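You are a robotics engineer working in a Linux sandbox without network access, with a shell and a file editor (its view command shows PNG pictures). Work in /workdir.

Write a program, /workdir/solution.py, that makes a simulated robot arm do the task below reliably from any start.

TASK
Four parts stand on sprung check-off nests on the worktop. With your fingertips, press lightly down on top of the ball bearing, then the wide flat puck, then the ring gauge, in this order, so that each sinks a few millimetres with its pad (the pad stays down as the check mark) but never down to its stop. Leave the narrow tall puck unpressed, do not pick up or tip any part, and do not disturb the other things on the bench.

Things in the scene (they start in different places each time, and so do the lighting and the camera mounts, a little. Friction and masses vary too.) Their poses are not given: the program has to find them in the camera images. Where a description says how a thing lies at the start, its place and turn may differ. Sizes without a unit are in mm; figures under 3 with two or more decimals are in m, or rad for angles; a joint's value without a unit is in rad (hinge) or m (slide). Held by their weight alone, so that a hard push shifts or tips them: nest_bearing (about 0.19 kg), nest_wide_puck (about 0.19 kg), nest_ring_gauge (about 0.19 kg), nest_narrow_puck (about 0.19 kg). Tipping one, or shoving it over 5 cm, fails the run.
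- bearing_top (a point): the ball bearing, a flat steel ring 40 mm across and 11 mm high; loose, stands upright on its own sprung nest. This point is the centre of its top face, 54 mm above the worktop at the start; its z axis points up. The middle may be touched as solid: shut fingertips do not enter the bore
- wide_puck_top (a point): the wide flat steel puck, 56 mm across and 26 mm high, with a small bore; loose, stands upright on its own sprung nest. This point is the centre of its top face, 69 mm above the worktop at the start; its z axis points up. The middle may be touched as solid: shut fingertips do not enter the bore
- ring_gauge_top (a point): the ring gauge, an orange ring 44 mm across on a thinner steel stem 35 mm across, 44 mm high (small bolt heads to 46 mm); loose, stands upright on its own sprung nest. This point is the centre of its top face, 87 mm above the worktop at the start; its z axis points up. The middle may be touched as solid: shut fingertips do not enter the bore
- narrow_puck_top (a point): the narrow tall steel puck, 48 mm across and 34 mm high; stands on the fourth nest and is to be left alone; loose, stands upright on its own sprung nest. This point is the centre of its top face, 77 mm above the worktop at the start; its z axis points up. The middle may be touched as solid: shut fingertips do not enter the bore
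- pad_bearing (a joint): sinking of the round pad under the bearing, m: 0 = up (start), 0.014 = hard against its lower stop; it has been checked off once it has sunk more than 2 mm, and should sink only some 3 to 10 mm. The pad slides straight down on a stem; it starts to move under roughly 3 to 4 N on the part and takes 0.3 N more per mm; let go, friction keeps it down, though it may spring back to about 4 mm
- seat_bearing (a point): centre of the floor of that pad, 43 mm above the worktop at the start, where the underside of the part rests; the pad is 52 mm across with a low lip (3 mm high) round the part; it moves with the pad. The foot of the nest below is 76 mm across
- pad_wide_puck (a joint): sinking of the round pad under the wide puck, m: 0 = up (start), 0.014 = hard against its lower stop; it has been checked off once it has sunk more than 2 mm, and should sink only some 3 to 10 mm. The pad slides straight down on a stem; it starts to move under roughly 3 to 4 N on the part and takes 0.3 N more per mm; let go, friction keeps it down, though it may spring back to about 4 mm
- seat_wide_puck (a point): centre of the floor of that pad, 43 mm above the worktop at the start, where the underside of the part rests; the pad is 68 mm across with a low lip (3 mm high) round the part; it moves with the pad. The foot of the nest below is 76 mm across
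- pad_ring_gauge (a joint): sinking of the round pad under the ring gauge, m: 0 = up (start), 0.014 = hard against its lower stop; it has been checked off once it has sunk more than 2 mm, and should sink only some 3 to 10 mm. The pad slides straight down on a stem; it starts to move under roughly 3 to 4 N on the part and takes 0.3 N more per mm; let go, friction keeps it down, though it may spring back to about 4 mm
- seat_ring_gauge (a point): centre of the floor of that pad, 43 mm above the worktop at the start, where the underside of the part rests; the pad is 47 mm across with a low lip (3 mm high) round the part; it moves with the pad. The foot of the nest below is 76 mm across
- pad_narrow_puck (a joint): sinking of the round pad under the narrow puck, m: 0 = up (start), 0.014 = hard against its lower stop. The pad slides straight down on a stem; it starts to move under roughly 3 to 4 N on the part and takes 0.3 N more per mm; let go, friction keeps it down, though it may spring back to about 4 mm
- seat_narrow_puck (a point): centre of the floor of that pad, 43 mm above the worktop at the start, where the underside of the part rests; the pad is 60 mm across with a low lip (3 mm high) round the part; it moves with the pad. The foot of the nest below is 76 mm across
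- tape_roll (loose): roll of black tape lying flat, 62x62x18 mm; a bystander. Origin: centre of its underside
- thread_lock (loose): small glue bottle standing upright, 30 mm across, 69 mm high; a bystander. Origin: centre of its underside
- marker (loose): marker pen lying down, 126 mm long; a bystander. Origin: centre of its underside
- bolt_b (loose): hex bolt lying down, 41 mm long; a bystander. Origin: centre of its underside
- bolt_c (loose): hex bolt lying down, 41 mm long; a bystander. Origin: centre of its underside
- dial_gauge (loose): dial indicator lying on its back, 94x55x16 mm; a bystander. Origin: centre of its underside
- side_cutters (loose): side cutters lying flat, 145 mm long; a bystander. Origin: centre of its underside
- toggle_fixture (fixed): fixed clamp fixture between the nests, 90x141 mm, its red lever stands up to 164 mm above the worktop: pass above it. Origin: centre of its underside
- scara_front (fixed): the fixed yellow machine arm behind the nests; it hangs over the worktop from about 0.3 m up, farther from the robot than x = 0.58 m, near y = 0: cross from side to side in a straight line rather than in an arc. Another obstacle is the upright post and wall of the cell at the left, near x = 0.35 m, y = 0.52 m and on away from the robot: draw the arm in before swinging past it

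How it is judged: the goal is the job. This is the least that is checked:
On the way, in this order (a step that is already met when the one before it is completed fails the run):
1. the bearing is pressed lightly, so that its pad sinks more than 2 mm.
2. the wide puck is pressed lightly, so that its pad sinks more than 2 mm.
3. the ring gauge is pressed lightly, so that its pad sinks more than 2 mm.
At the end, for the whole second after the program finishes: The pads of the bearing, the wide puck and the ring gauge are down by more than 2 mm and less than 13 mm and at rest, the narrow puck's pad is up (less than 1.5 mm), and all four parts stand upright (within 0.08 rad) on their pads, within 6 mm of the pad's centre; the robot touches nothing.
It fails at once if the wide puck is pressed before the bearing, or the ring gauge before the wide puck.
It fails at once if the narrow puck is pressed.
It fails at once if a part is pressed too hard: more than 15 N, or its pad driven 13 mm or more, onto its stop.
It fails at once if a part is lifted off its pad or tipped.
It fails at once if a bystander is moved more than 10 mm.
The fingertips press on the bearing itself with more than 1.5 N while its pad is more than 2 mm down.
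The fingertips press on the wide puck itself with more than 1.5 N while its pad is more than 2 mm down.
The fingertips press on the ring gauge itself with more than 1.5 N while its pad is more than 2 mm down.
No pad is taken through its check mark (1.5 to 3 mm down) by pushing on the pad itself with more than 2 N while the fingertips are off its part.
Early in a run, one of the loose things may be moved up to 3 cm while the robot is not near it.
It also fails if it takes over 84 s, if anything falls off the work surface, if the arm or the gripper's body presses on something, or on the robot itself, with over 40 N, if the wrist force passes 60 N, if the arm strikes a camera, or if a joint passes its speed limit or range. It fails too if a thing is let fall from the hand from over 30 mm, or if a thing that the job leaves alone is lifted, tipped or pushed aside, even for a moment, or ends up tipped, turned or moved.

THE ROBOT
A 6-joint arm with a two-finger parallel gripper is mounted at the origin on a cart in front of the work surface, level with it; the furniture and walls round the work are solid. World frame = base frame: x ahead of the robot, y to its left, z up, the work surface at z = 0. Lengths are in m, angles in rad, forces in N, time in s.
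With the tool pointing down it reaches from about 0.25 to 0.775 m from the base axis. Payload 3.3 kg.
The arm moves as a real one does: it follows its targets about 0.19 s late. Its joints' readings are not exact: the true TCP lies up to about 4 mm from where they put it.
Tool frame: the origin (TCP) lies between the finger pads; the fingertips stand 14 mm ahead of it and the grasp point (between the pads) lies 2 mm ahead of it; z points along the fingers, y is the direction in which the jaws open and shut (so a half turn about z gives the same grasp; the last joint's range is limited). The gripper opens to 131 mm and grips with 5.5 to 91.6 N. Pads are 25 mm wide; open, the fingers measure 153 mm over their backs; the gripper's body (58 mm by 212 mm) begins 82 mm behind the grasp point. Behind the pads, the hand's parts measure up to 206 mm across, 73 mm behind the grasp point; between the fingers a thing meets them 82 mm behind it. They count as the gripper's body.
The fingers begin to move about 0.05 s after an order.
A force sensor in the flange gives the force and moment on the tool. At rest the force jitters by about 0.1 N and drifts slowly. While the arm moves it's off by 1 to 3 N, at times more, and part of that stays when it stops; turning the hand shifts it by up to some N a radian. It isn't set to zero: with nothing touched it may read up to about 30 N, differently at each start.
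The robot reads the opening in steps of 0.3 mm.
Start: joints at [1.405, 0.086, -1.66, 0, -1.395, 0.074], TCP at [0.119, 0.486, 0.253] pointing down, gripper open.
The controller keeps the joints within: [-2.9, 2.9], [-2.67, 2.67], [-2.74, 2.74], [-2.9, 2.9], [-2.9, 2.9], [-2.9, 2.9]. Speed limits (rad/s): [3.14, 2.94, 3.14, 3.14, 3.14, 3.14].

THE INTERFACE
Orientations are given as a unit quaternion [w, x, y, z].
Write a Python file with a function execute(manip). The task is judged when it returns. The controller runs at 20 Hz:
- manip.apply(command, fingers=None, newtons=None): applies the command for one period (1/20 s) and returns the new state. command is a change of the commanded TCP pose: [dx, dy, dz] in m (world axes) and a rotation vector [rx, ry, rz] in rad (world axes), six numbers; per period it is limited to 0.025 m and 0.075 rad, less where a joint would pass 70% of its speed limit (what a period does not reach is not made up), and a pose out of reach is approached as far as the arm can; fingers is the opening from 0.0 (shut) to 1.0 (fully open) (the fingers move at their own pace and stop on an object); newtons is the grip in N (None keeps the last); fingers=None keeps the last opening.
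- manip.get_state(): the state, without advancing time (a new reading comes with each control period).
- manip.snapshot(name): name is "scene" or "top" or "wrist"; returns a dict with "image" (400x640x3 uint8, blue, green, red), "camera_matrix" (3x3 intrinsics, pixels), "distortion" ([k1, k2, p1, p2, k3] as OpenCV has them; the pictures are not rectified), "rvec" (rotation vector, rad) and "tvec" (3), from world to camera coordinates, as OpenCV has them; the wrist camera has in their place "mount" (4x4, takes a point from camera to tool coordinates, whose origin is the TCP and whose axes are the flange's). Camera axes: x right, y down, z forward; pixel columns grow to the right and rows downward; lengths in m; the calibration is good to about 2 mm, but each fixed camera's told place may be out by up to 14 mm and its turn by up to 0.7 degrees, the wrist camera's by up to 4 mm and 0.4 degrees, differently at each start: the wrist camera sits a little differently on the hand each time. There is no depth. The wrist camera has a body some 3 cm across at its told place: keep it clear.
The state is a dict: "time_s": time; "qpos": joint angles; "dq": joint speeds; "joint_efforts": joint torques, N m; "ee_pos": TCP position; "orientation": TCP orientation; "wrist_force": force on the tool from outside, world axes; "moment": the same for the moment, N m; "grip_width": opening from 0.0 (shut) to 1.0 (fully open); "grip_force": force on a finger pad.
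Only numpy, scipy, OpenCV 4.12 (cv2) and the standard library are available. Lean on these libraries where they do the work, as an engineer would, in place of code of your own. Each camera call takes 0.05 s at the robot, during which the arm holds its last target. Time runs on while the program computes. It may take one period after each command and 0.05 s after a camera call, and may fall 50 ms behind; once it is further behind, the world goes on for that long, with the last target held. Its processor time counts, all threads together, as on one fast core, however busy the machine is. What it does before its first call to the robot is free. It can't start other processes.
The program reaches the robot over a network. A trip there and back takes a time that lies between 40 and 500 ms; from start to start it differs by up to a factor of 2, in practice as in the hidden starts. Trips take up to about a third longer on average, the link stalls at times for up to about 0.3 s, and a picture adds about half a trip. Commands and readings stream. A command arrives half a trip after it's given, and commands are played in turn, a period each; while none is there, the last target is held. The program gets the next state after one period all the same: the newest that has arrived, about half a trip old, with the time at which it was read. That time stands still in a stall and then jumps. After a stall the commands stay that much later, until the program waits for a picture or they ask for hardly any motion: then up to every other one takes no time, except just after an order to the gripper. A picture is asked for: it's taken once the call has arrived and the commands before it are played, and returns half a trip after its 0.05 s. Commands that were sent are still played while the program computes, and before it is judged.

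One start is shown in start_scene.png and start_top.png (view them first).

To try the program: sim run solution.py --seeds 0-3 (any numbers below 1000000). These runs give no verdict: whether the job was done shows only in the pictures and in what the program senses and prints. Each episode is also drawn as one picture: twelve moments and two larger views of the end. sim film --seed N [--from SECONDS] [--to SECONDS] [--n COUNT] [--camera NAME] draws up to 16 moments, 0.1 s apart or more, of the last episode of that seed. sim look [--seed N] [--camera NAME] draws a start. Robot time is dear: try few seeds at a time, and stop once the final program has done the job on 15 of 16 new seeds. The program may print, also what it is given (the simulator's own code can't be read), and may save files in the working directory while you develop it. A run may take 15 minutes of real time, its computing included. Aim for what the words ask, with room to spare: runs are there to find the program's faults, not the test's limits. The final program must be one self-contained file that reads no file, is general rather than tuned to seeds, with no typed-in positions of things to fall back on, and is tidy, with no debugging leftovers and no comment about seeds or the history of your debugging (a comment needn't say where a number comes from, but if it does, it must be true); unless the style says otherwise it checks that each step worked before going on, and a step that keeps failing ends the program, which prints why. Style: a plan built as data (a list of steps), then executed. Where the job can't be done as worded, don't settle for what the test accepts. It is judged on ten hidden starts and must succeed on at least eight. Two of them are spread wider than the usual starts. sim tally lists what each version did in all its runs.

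View /workdir/start_scene.png

View /workdir/start_top.png

```bash
cd /workdir; ls -la; sim --help; nproc; python3 -c "import cv2,scipy;print(cv2.__version__)"; python3 -c "import matplotlib"
```

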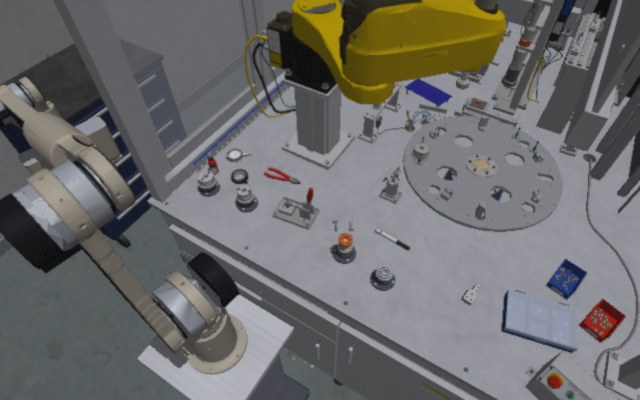

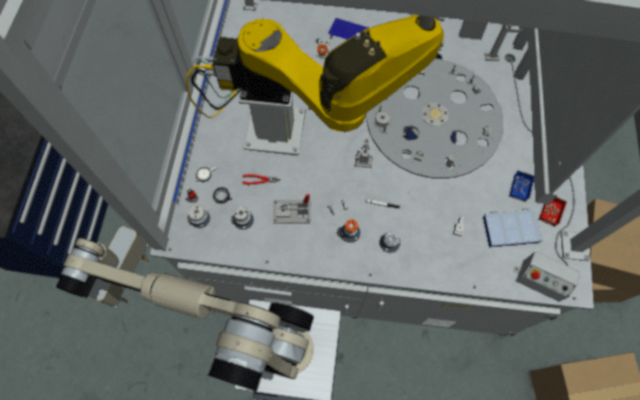

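```text
total 720
drwxr-xr-x  3 agent agent   4096 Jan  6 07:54 .
drwxr-xr-x 23 root  root    4096 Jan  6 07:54 ..
drwxr-xr-x  2 agent agent   4096 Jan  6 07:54 pics
-rw-r--r--  1 agent agent 369179 Jan  1  1970 start_scene.png
-rw-r--r--  1 agent agent 350087 Jan  1  1970 start_top.png
usage: sim [-h] {run,look,film,tally} ...

positional arguments:
  {run,look,film,tally}

options:
  -h, --help            show this help message and exit
4
4.12.0
Traceback (most recent call last):
  File "<string>", line 1, in <module>
    import matplotlib
ModuleNotFoundError: No module named 'matplotlib'
```

```bash
cd /workdir; for c in run look film tally; do sim $c --help; done; ls pics; for s in 1 2 3; do sim look --seed $s --camera top; done; sim look --seed 1 --camera wrist; ls pics
```

```text
usage: sim run [-h] [--seeds SEEDS] [--film] program

positional arguments:
  program

options:
  -h, --help     show this help message and exit
  --seeds SEEDS
  --film
usage: sim look [-h] [--seed SEED] [--camera CAMERA]

options:
  -h, --help       show this help message and exit
  --seed SEED
  --camera CAMERA
usage: sim film [-h] [--seed SEED] [--from START] [--to STOP] [--n N]
                [--camera CAMERA]

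options:
  -h, --help       show this help message and exit
  --seed SEED
  --from START
  --to STOP
  --n N
  --camera CAMERA
usage: sim tally [-h] [program]

positional arguments:
  program

options:
  -h, --help  show this help message and exit
picture: /workdir/pics/look_1.png
picture: /workdir/pics/look_2.png
picture: /workdir/pics/look_3.png
picture: /workdir/pics/look_4.png
look_1.png
look_2.png
look_3.png
look_4.png
```

View /workdir/pics/look_1.png

View /workdir/pics/look_2.png

View /workdir/pics/look_3.png

View /workdir/pics/look_4.png

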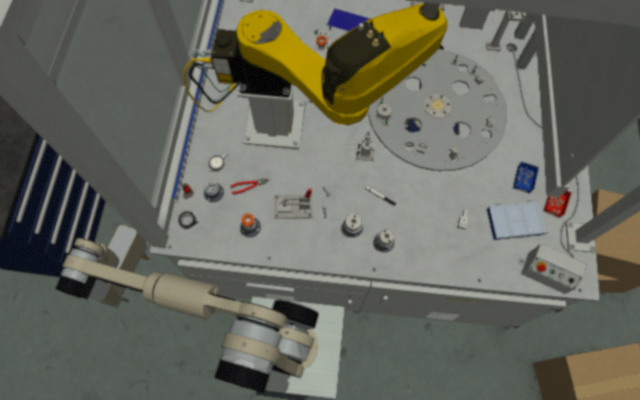

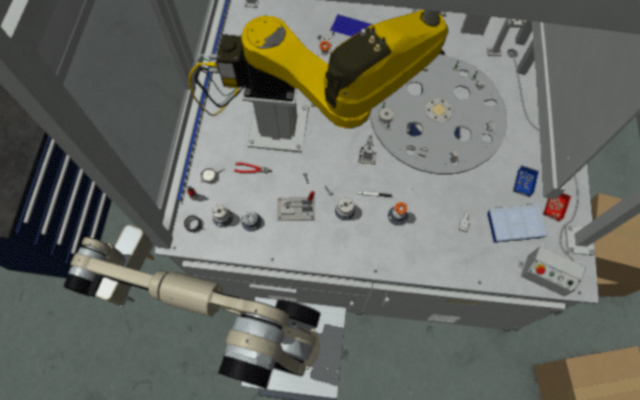

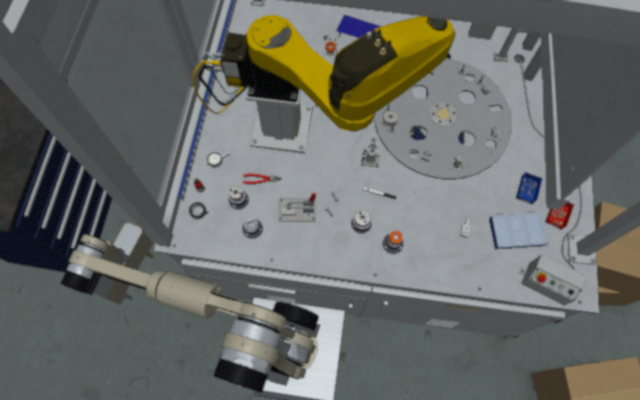

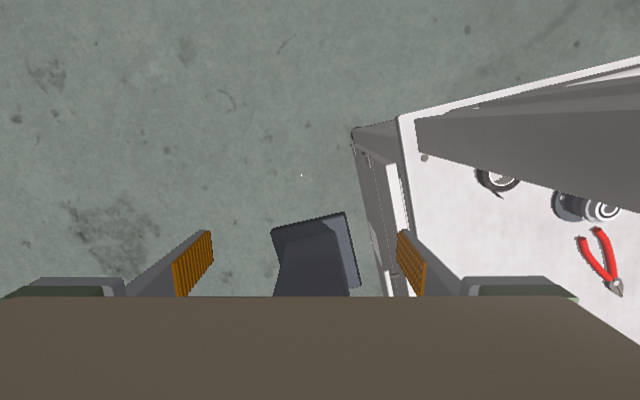

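```bash
cd /workdir; mkdir -p d; cat > p0.py <<'E'
import numpy as np, cv2, pickle, time
def execute(m):
    np.set_printoptions(precision=4,suppress=True)
    print(m.get_state())
    out={}
    for n in ('top','scene','wrist'):
        s=m.snapshot(n); out[n]=s
        print(n,{k:v for k,v in s.items() if k!='image'}, m.get_state()['time_s'])
    for i in range(10):
        s=m.apply([0]*6); print(s['time_s'],s['wrist_force'],s['ee_pos'])
    pickle.dump(out,open('d/p0.pkl','wb'))
E
sim run p0.py --seeds 1; ls d pics
```

```text
seed 1: ran (2.48 s)
  peaks (forces smoothed over 0.04 s; joint_speed as a share of its limit): {'wrist_N': 0.03, 'joint_speed': 0.0}
  printed:
    {'time_s': 0.0, 'qpos': array([ 1.405 ,  0.0865, -1.6608,  0.0001, -1.3952,  0.074 ]), 'dq': array([-0.0004,  0.0003, -0.0014, -0.0005,  0.0009,  0.0016]), 'joint_efforts': array([  0.0127, -22.3648,  19.0921,  -0.9758,   0.0089,   0.0122]), 'ee_pos': array([0.1187, 0.4855, 0.2521]), 'orientation': array([ 0.0003,  0.7866,  0.6174, -0.0004]), 'wrist_force': array([ 0.6879, -4.8363, -2.1353]), 'moment': array([-0.0469,  0.0203, -0.0474]), 'grip_force': 0.0, 'grip_width': 1.0005336179295625}
    top {'camera_matrix': array([[519.6825,   0.    , 312.5334],
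           [  0.    , 519.6825, 194.2875],
           [  0.    ,   0.    ,   1.    ]]), 'distortion': array([-0.0917,  0.    ,  0.    ,  0.    ,  0.    ]), 'rvec': array([ 2.1048, -1.8851,  0.3466]), 'tvec': array([-0.0454,  0.4932,  1.7113])} 0.1583
    scene {'camera_matrix': array([[411.1824,   0.    , 321.9774],
           [  0.    , 411.1824, 197.8443],
           [  0.    ,   0.    ,   1.    ]]), 'distortion': array([-0.0223,  0.    ,  0.    ,  0.    ,  0.    ]), 'rvec': array([ 2.1826, -1.1951,  0.431 ]), 'tvec': array([-0.2894,  0.4135,  1.1274])} 0.3583
    wrist {'camera_matrix': array([[277.4177,   0.    , 319.3835],
           [  0.    , 277.4177, 201.1203],
           [  0.    ,   0.    ,   1.    ]]), 'distortion': array([-0.0089,  0.    ,  0.    ,  0.    ,  0.    ]), 'mount': array([[-0.0008, -0.9636, -0.2674,  0.0827],
           [ 1.    , -0.0007, -0.0004,  0.0076],
           [ 0.0002, -0.2674,  0.9636, -0.1696],
           [ 0.    ,  0.    ,  0.    ,  1.    ]])} 0.5667
    0.6167 [ 0.7003 -4.9117 -2.0221] [0.1187 0.4855 0.2521]
    0.6583 [ 0.831  -4.8957 -2.2929] [0.1187 0.4855 0.2521]
    0.7167 [ 0.6404 -4.8757 -2.0686] [0.1187 0.4855 0.2521]
    0.7583 [ 0.3932 -4.6839 -2.2052] [0.1187 0.4855 0.2521]
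    0.8 [ 0.7803 -4.7775 -2.1304] [0.1187 0.4855 0.2521]
    0.8667 [ 0.7816 -4.8694 -2.047 ] [0.1187 0.4855 0.2521]
    0.9167 [ 0.7486 -5.0201 -2.0851] [0.1187 0.4855 0.2521]
    0.9667 [ 0.6355 -4.6879 -2.1341] [0.1187 0.4855 0.2521]
    1.0167 [ 0.7677 -4.7449 -2.0168] [0.1187 0.4855 0.2521]
    1.0583 [ 0.7997 -4.9998 -2.1698] [0.1187 0.4855 0.2521]
seed 1 drawn, picture: /workdir/pics/film_1_1.png
1 run
d:
p0.pkl

pics:
film_1_1.png
look_1.png
look_2.png
look_3.png
look_4.png
```

```bash
cd /workdir; cat > a0.py <<'E'
import numpy as np, cv2, pickle
o=pickle.load(open('d/p0.pkl','rb'))
def ortho(s,z=0,res=0.001):
    xs=np.arange(0.85,0.15,-res); ys=np.arange(0.7,-0.6,-res)
    X,Y=np.meshgrid(xs,ys,indexing='ij')
    P=np.stack([X,Y,np.full_like(X,z)],-1).reshape(-1,3)
    uv,_=cv2.projectPoints(P,s['rvec'],s['tvec'],s['camera_matrix'],s['distortion'])
    uv=uv.reshape(*X.shape,2).astype('f4')
    im=cv2.remap(s['image'],uv[...,0],uv[...,1],cv2.INTER_CUBIC)
    for x in np.arange(0.2,0.85,0.1):
        r=int(round((0.85-x)/res)); cv2.line(im,(0,r),(1300,r),(0,255,0),1); cv2.putText(im,'%.1f'%x,(0,r),0,.5,(0,255,255))
    for y in np.arange(-.5,0.7,0.1):
        c=int(round((0.7-y)/res)); cv2.line(im,(c,0),(c,700),(0,255,0),1); cv2.putText(im,'%.1f'%y,(c,15),0,.5,(0,255,255))
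    return im
cv2.imwrite('d/o.png',np.vstack([ortho(o['top']),ortho(o['scene'])]))
for n in ('top','scene'):
    R=cv2.Rodrigues(o[n]['rvec'])[0]; print(-R.T@o[n]['tvec'])
E
python3 a0.py
```

View /workdir/d/o.png

```text
[-0.17066103 -0.09421877  1.77083404]
[-0.18753643 -0.47200034  1.12601974]
```

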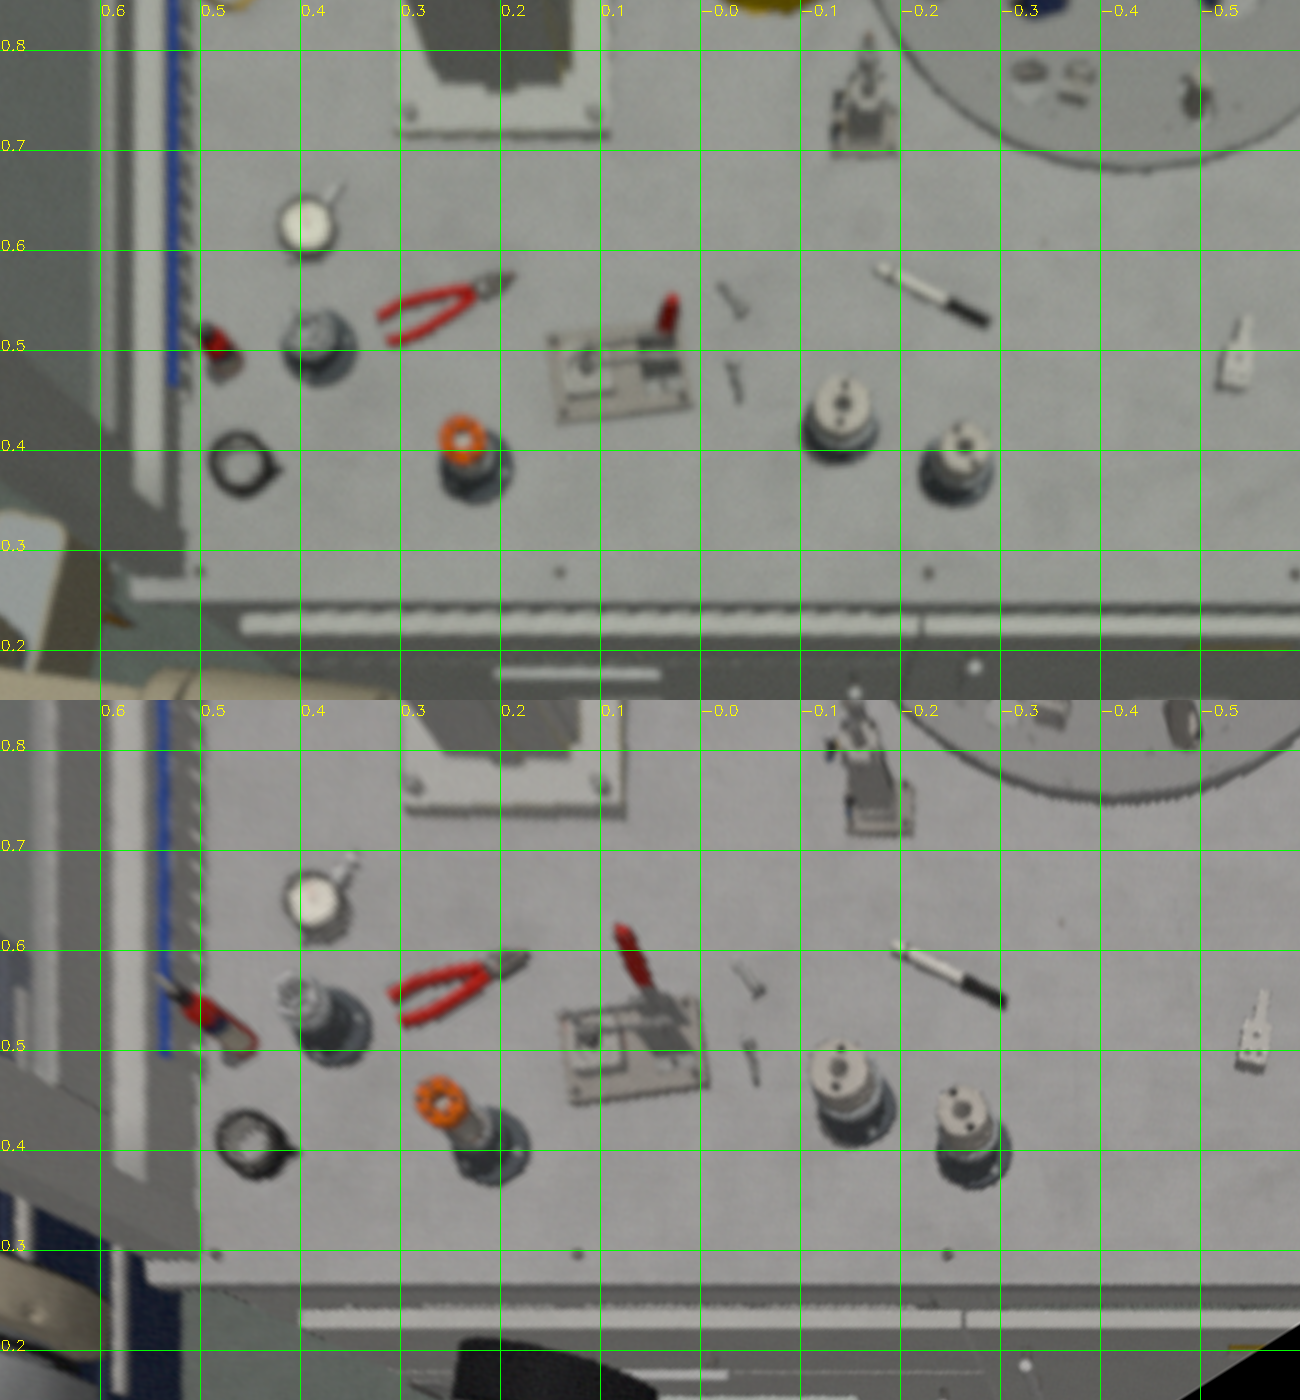

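```bash
cd /workdir; cat > p1.py <<'E'
import numpy as np, cv2, pickle, time
from scipy.spatial.transform import Rotation as Rot
def down(yaw): return Rot.from_euler('z',yaw)*Rot.from_euler('x',np.pi)
def ori(s):
    w,x,y,z=s['orientation']; return Rot.from_quat([x,y,z,w])
class A:
    def __init__(s,m):
        s.m=m; s.s=m.get_state(); s.p=s.s['ee_pos'].copy(); s.R=ori(s.s); s.log=[]
    def step(s,c):
        s.s=s.m.apply(c,fingers=0.0,newtons=20); s.log.append((s.s,s.p.copy()))
    def move(s,p,yaw):
        p=np.array(p); d=p-s.p; r=(down(yaw)*s.R.inv()).as_rotvec()
        T=max(np.linalg.norm(d)/0.25*1.6,np.linalg.norm(r)/1.2*1.6,0.6); n=int(T*20)
        u=(1-np.cos(np.linspace(0,np.pi,n+1)))/2
        for k in np.diff(u):
            s.p=s.p+d*k; s.step(np.r_[d*k,r*k])
        s.R=down(yaw)
    def settle(s):
        for i in range(60):
            s.step(np.zeros(6))
            if i>6 and np.abs(s.s['dq']).max()<0.01: break
        print('t',s.s['time_s'],i,s.s['ee_pos']-s.p,(ori(s.s)*s.R.inv()).as_rotvec(),s.s['qpos'],s.s['wrist_force'])
def execute(m):
    np.set_printoptions(precision=4,suppress=True,linewidth=200)
    a=A(m); out=[]
    top=m.snapshot('top')
    a.move([0.2,0.32,0.25],0.8)
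    for p,yaw in [((.38,.3,.22),0),((.38,.15,.22),0),((.38,-.1,.22),0),((.38,-.26,.22),0),((.40,-.26,.15),-np.pi/2),((.40,-.15,.15),-np.pi/2),((.40,-.15,.22),-np.pi/2),((.40,.25,.22),-np.pi/2),((.42,.25,.15),-np.pi/2),((.42,.35,.15),-np.pi/2)]:
        a.move(p,yaw); a.settle()
        s=m.snapshot('wrist'); s['state']=m.get_state(); out.append(s)
    pickle.dump((top,out,a.log),open('d/s_%d.pkl'%(abs(top['tvec'][0])*1e6),'wb'))
    print(int(abs(top['tvec'][0])*1e6))
E
sim run p1.py --seeds 1-3; ls d
```

```text
seed 1: ran (21.77 s)
  peaks (forces smoothed over 0.04 s; joint_speed as a share of its limit): {'wrist_N': 1.88, 'joint_speed': 0.38}
  printed:
    t 2.9583 9 [-0.0011  0.0001  0.0007] [0.0001 0.     0.0017] [ 0.7464  0.0611 -1.7558  0.0001 -1.3246  0.7446] [-8.7395 -4.5806 -2.0163]
    t 4.6917 10 [0.0005 0.0007 0.0003] [-0.0003 -0.0016  0.0008] [ 0.4684 -0.1317 -1.9437 -0.001  -1.3283  0.4678] [-7.8043 -4.5799 -2.2739]
    t 6.95 9 [-0.0007  0.0007  0.0004] [-0.0003  0.0005  0.0008] [-0.1615 -0.1764 -1.9823 -0.0004 -1.336  -0.1621] [-7.9167 -4.004  -2.2031]
    t 8.675 9 [0.0001 0.0008 0.0006] [-0.0003 -0.0013  0.0008] [-0.5182  0.0009 -1.8176  0.0004 -1.3218 -0.5191] [-8.0086 -4.2977 -2.1704]
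    t 11.4583 9 [ 0.0004 -0.0002  0.0009] [-0.0005 -0.0016 -0.0006] [-0.4989  0.1034 -1.8662  0.0003 -1.1703  1.0723] [-8.6709  5.0931 -1.8917]
    t 12.9333 10 [-0.0001 -0.0003  0.0001] [-0.0005  0.001  -0.0007] [-0.2722 -0.0204 -1.9969 -0.0008 -1.166   1.2997] [-8.8212  5.1977 -2.2003]
    t 14.2583 9 [-0.0003  0.0002 -0.0005] [-0.001  0.001 -0.   ] [-0.2709 -0.0827 -1.9011 -0.0012 -1.3239  1.3002] [-8.7408  4.9781 -2.1262]
    t 17.4667 8 [ 0.     -0.0006  0.0005] [-0.0015  0.     -0.0002] [ 0.6369  0.0318 -1.7869 -0.0012 -1.3239  2.2082] [-8.6536  5.0385 -2.265 ]
    t 18.825 9 [0.0003 0.0007 0.0014] [-0.0001 -0.0011  0.0004] [ 0.614   0.1326 -1.8331 -0.0007 -1.1751  2.1847] [-8.5795  5.0866 -1.9122]
    t 20.2083 10 [ 0.0002 -0.0005  0.0005] [-0.0003 -0.0003 -0.0008] [ 0.7618  0.2723 -1.6703 -0.0004 -1.199   2.3335] [-8.878   5.1838 -2.1945]
    45427
seed 2: ran (22.4 s)
  peaks (forces smoothed over 0.04 s; joint_speed as a share of its limit): {'wrist_N': 1.85, 'joint_speed': 0.38}
  printed:
    t 3.0167 10 [-0.0009  0.0001  0.0007] [ 0.0001 -0.0003  0.0014] [ 0.7463  0.0613 -1.7555 -0.0002 -1.3244  0.7449] [-3.2131 -3.348  -7.6766]
    t 4.75 10 [0.0006 0.0008 0.0003] [-0.0002 -0.0018  0.0007] [ 0.4684 -0.1316 -1.9436 -0.001  -1.3281  0.468 ] [-2.8853 -2.9095 -7.1077]
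    t 7.1083 9 [-0.0007  0.0007  0.0003] [-0.0001  0.0005  0.0006] [-0.1614 -0.1763 -1.9823 -0.0001 -1.336  -0.162 ] [-3.0991 -3.0356 -6.858 ]
    t 8.8583 9 [0.0001 0.0009 0.0006] [-0.0003 -0.0012  0.0006] [-0.5182  0.0008 -1.8177  0.0004 -1.3218 -0.5189] [-2.9232 -3.107  -7.0918]
    t 11.75 11 [ 0.0004 -0.0001  0.0009] [-0.0004 -0.0015 -0.0006] [-0.4988  0.1035 -1.8663  0.0004 -1.1703  1.0725] [-4.5173 -0.2906 -6.8851]
    t 13.2583 10 [-0.     -0.0003  0.    ] [-0.0006  0.0011 -0.0007] [-0.2723 -0.0203 -1.9968 -0.0009 -1.1659  1.2996] [-4.9873 -0.2201 -6.9795]
    t 14.6667 10 [-0.0002  0.0003 -0.0004] [-0.0007  0.0009 -0.0001] [-0.2709 -0.0827 -1.9008 -0.0009 -1.3242  1.3002] [-4.3832  0.4134 -6.9856]
    t 18.0083 10 [ 0.0001 -0.0004  0.0005] [-0.0011 -0.     -0.0002] [ 0.637   0.032  -1.7866 -0.0009 -1.3236  2.2082] [-5.0178 -0.4388 -7.0828]
    t 19.425 10 [0.0003 0.0006 0.0014] [-0.0002 -0.0012  0.0004] [ 0.6139  0.1326 -1.8332 -0.0009 -1.175   2.1846] [-4.8719 -0.2052 -7.1961]
    t 20.8 10 [ 0.0003 -0.0006  0.0005] [-0.0006 -0.0006 -0.0006] [ 0.7617  0.2723 -1.6704 -0.0009 -1.1989  2.3334] [-4.9022 -0.4397 -7.0617]
    57537
seed 3: ran (22.08 s)
  peaks (forces smoothed over 0.04 s; joint_speed as a share of its limit): {'wrist_N': 1.89, 'joint_speed': 0.38}
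  printed:
    t 2.9917 10 [-0.0009  0.0002  0.0007] [ 0.0002 -0.0003  0.0014] [ 0.7463  0.0614 -1.7555 -0.0001 -1.3244  0.7449] [ 2.6078 -2.5418  0.0987]
    t 4.7417 10 [0.0005 0.0007 0.0003] [-0.0003 -0.0016  0.0008] [ 0.4684 -0.1317 -1.9437 -0.001  -1.3282  0.4678] [ 2.7041 -2.1412  0.1117]
    t 7.0583 9 [-0.0006  0.0007  0.0004] [-0.0001  0.0004  0.0007] [-0.1615 -0.1762 -1.9822 -0.0002 -1.336  -0.1622] [ 2.6662 -2.4653  0.2248]
    t 8.8417 10 [0.0001 0.0009 0.0007] [-0.0003 -0.0013  0.0007] [-0.5182  0.0008 -1.8177  0.0004 -1.3218 -0.519 ] [ 2.3403 -2.0778 -0.0961]
    t 11.675 10 [ 0.0004 -0.      0.0009] [-0.0004 -0.0014 -0.0006] [-0.4987  0.1035 -1.8664  0.0004 -1.1703  1.0726] [-0.3135 -3.628   0.1184]
    t 13.1583 9 [-0.     -0.0004  0.    ] [-0.0006  0.0011 -0.0005] [-0.2723 -0.0202 -1.9967 -0.0009 -1.1659  1.2993] [-0.2733 -3.4484 -0.217 ]
    t 14.5583 10 [-0.0002  0.0003 -0.0004] [-0.0007  0.0009 -0.0001] [-0.2709 -0.0827 -1.9007 -0.0009 -1.3243  1.3002] [-0.0586 -3.398  -0.6154]
    t 17.7667 7 [-0.0001 -0.0006  0.0005] [-0.0013  0.0003 -0.0002] [ 0.6368  0.0317 -1.787  -0.0009 -1.3239  2.208 ] [ 0.295  -3.2778  0.1965]
    t 19.1083 9 [0.0003 0.0007 0.0014] [-0.0003 -0.0011  0.0005] [ 0.614   0.1326 -1.833  -0.0009 -1.1752  2.1847] [-0.1946 -3.2784  0.1597]
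    t 20.4917 10 [ 0.0003 -0.0006  0.0005] [-0.0006 -0.0006 -0.0006] [ 0.7617  0.2722 -1.6703 -0.0009 -1.199   2.3335] [ 0.004  -3.5359  0.0344]
    84536
seed 1 drawn, picture: /workdir/pics/film_4_1.png
seed 2 drawn, picture: /workdir/pics/film_4_2.png
seed 3 drawn, picture: /workdir/pics/film_4_3.png
3 run
o.png
p0.pkl
s_45427.pkl
s_57537.pkl
s_84536.pkl
```

```bash
cd /workdir; cat > a1.py <<'E'
import numpy as np, cv2, pickle
t,o,l=pickle.load(open('d/s_45427.pkl','rb'))
ims=[v['image'] for v in o]
cv2.imwrite('d/o.png',np.vstack([np.hstack(ims[i:i+2]) for i in (0,2,4,8)]))
t,o,l=pickle.load(open('d/s_57537.pkl','rb'))
ims=[v['image'] for v in o]
cv2.imwrite('d/o2.png',np.vstack([np.hstack(ims[i:i+2]) for i in (0,2,4,8)]))
E
python3 a1.py
```

View /workdir/d/o.png

View /workdir/d/o2.png

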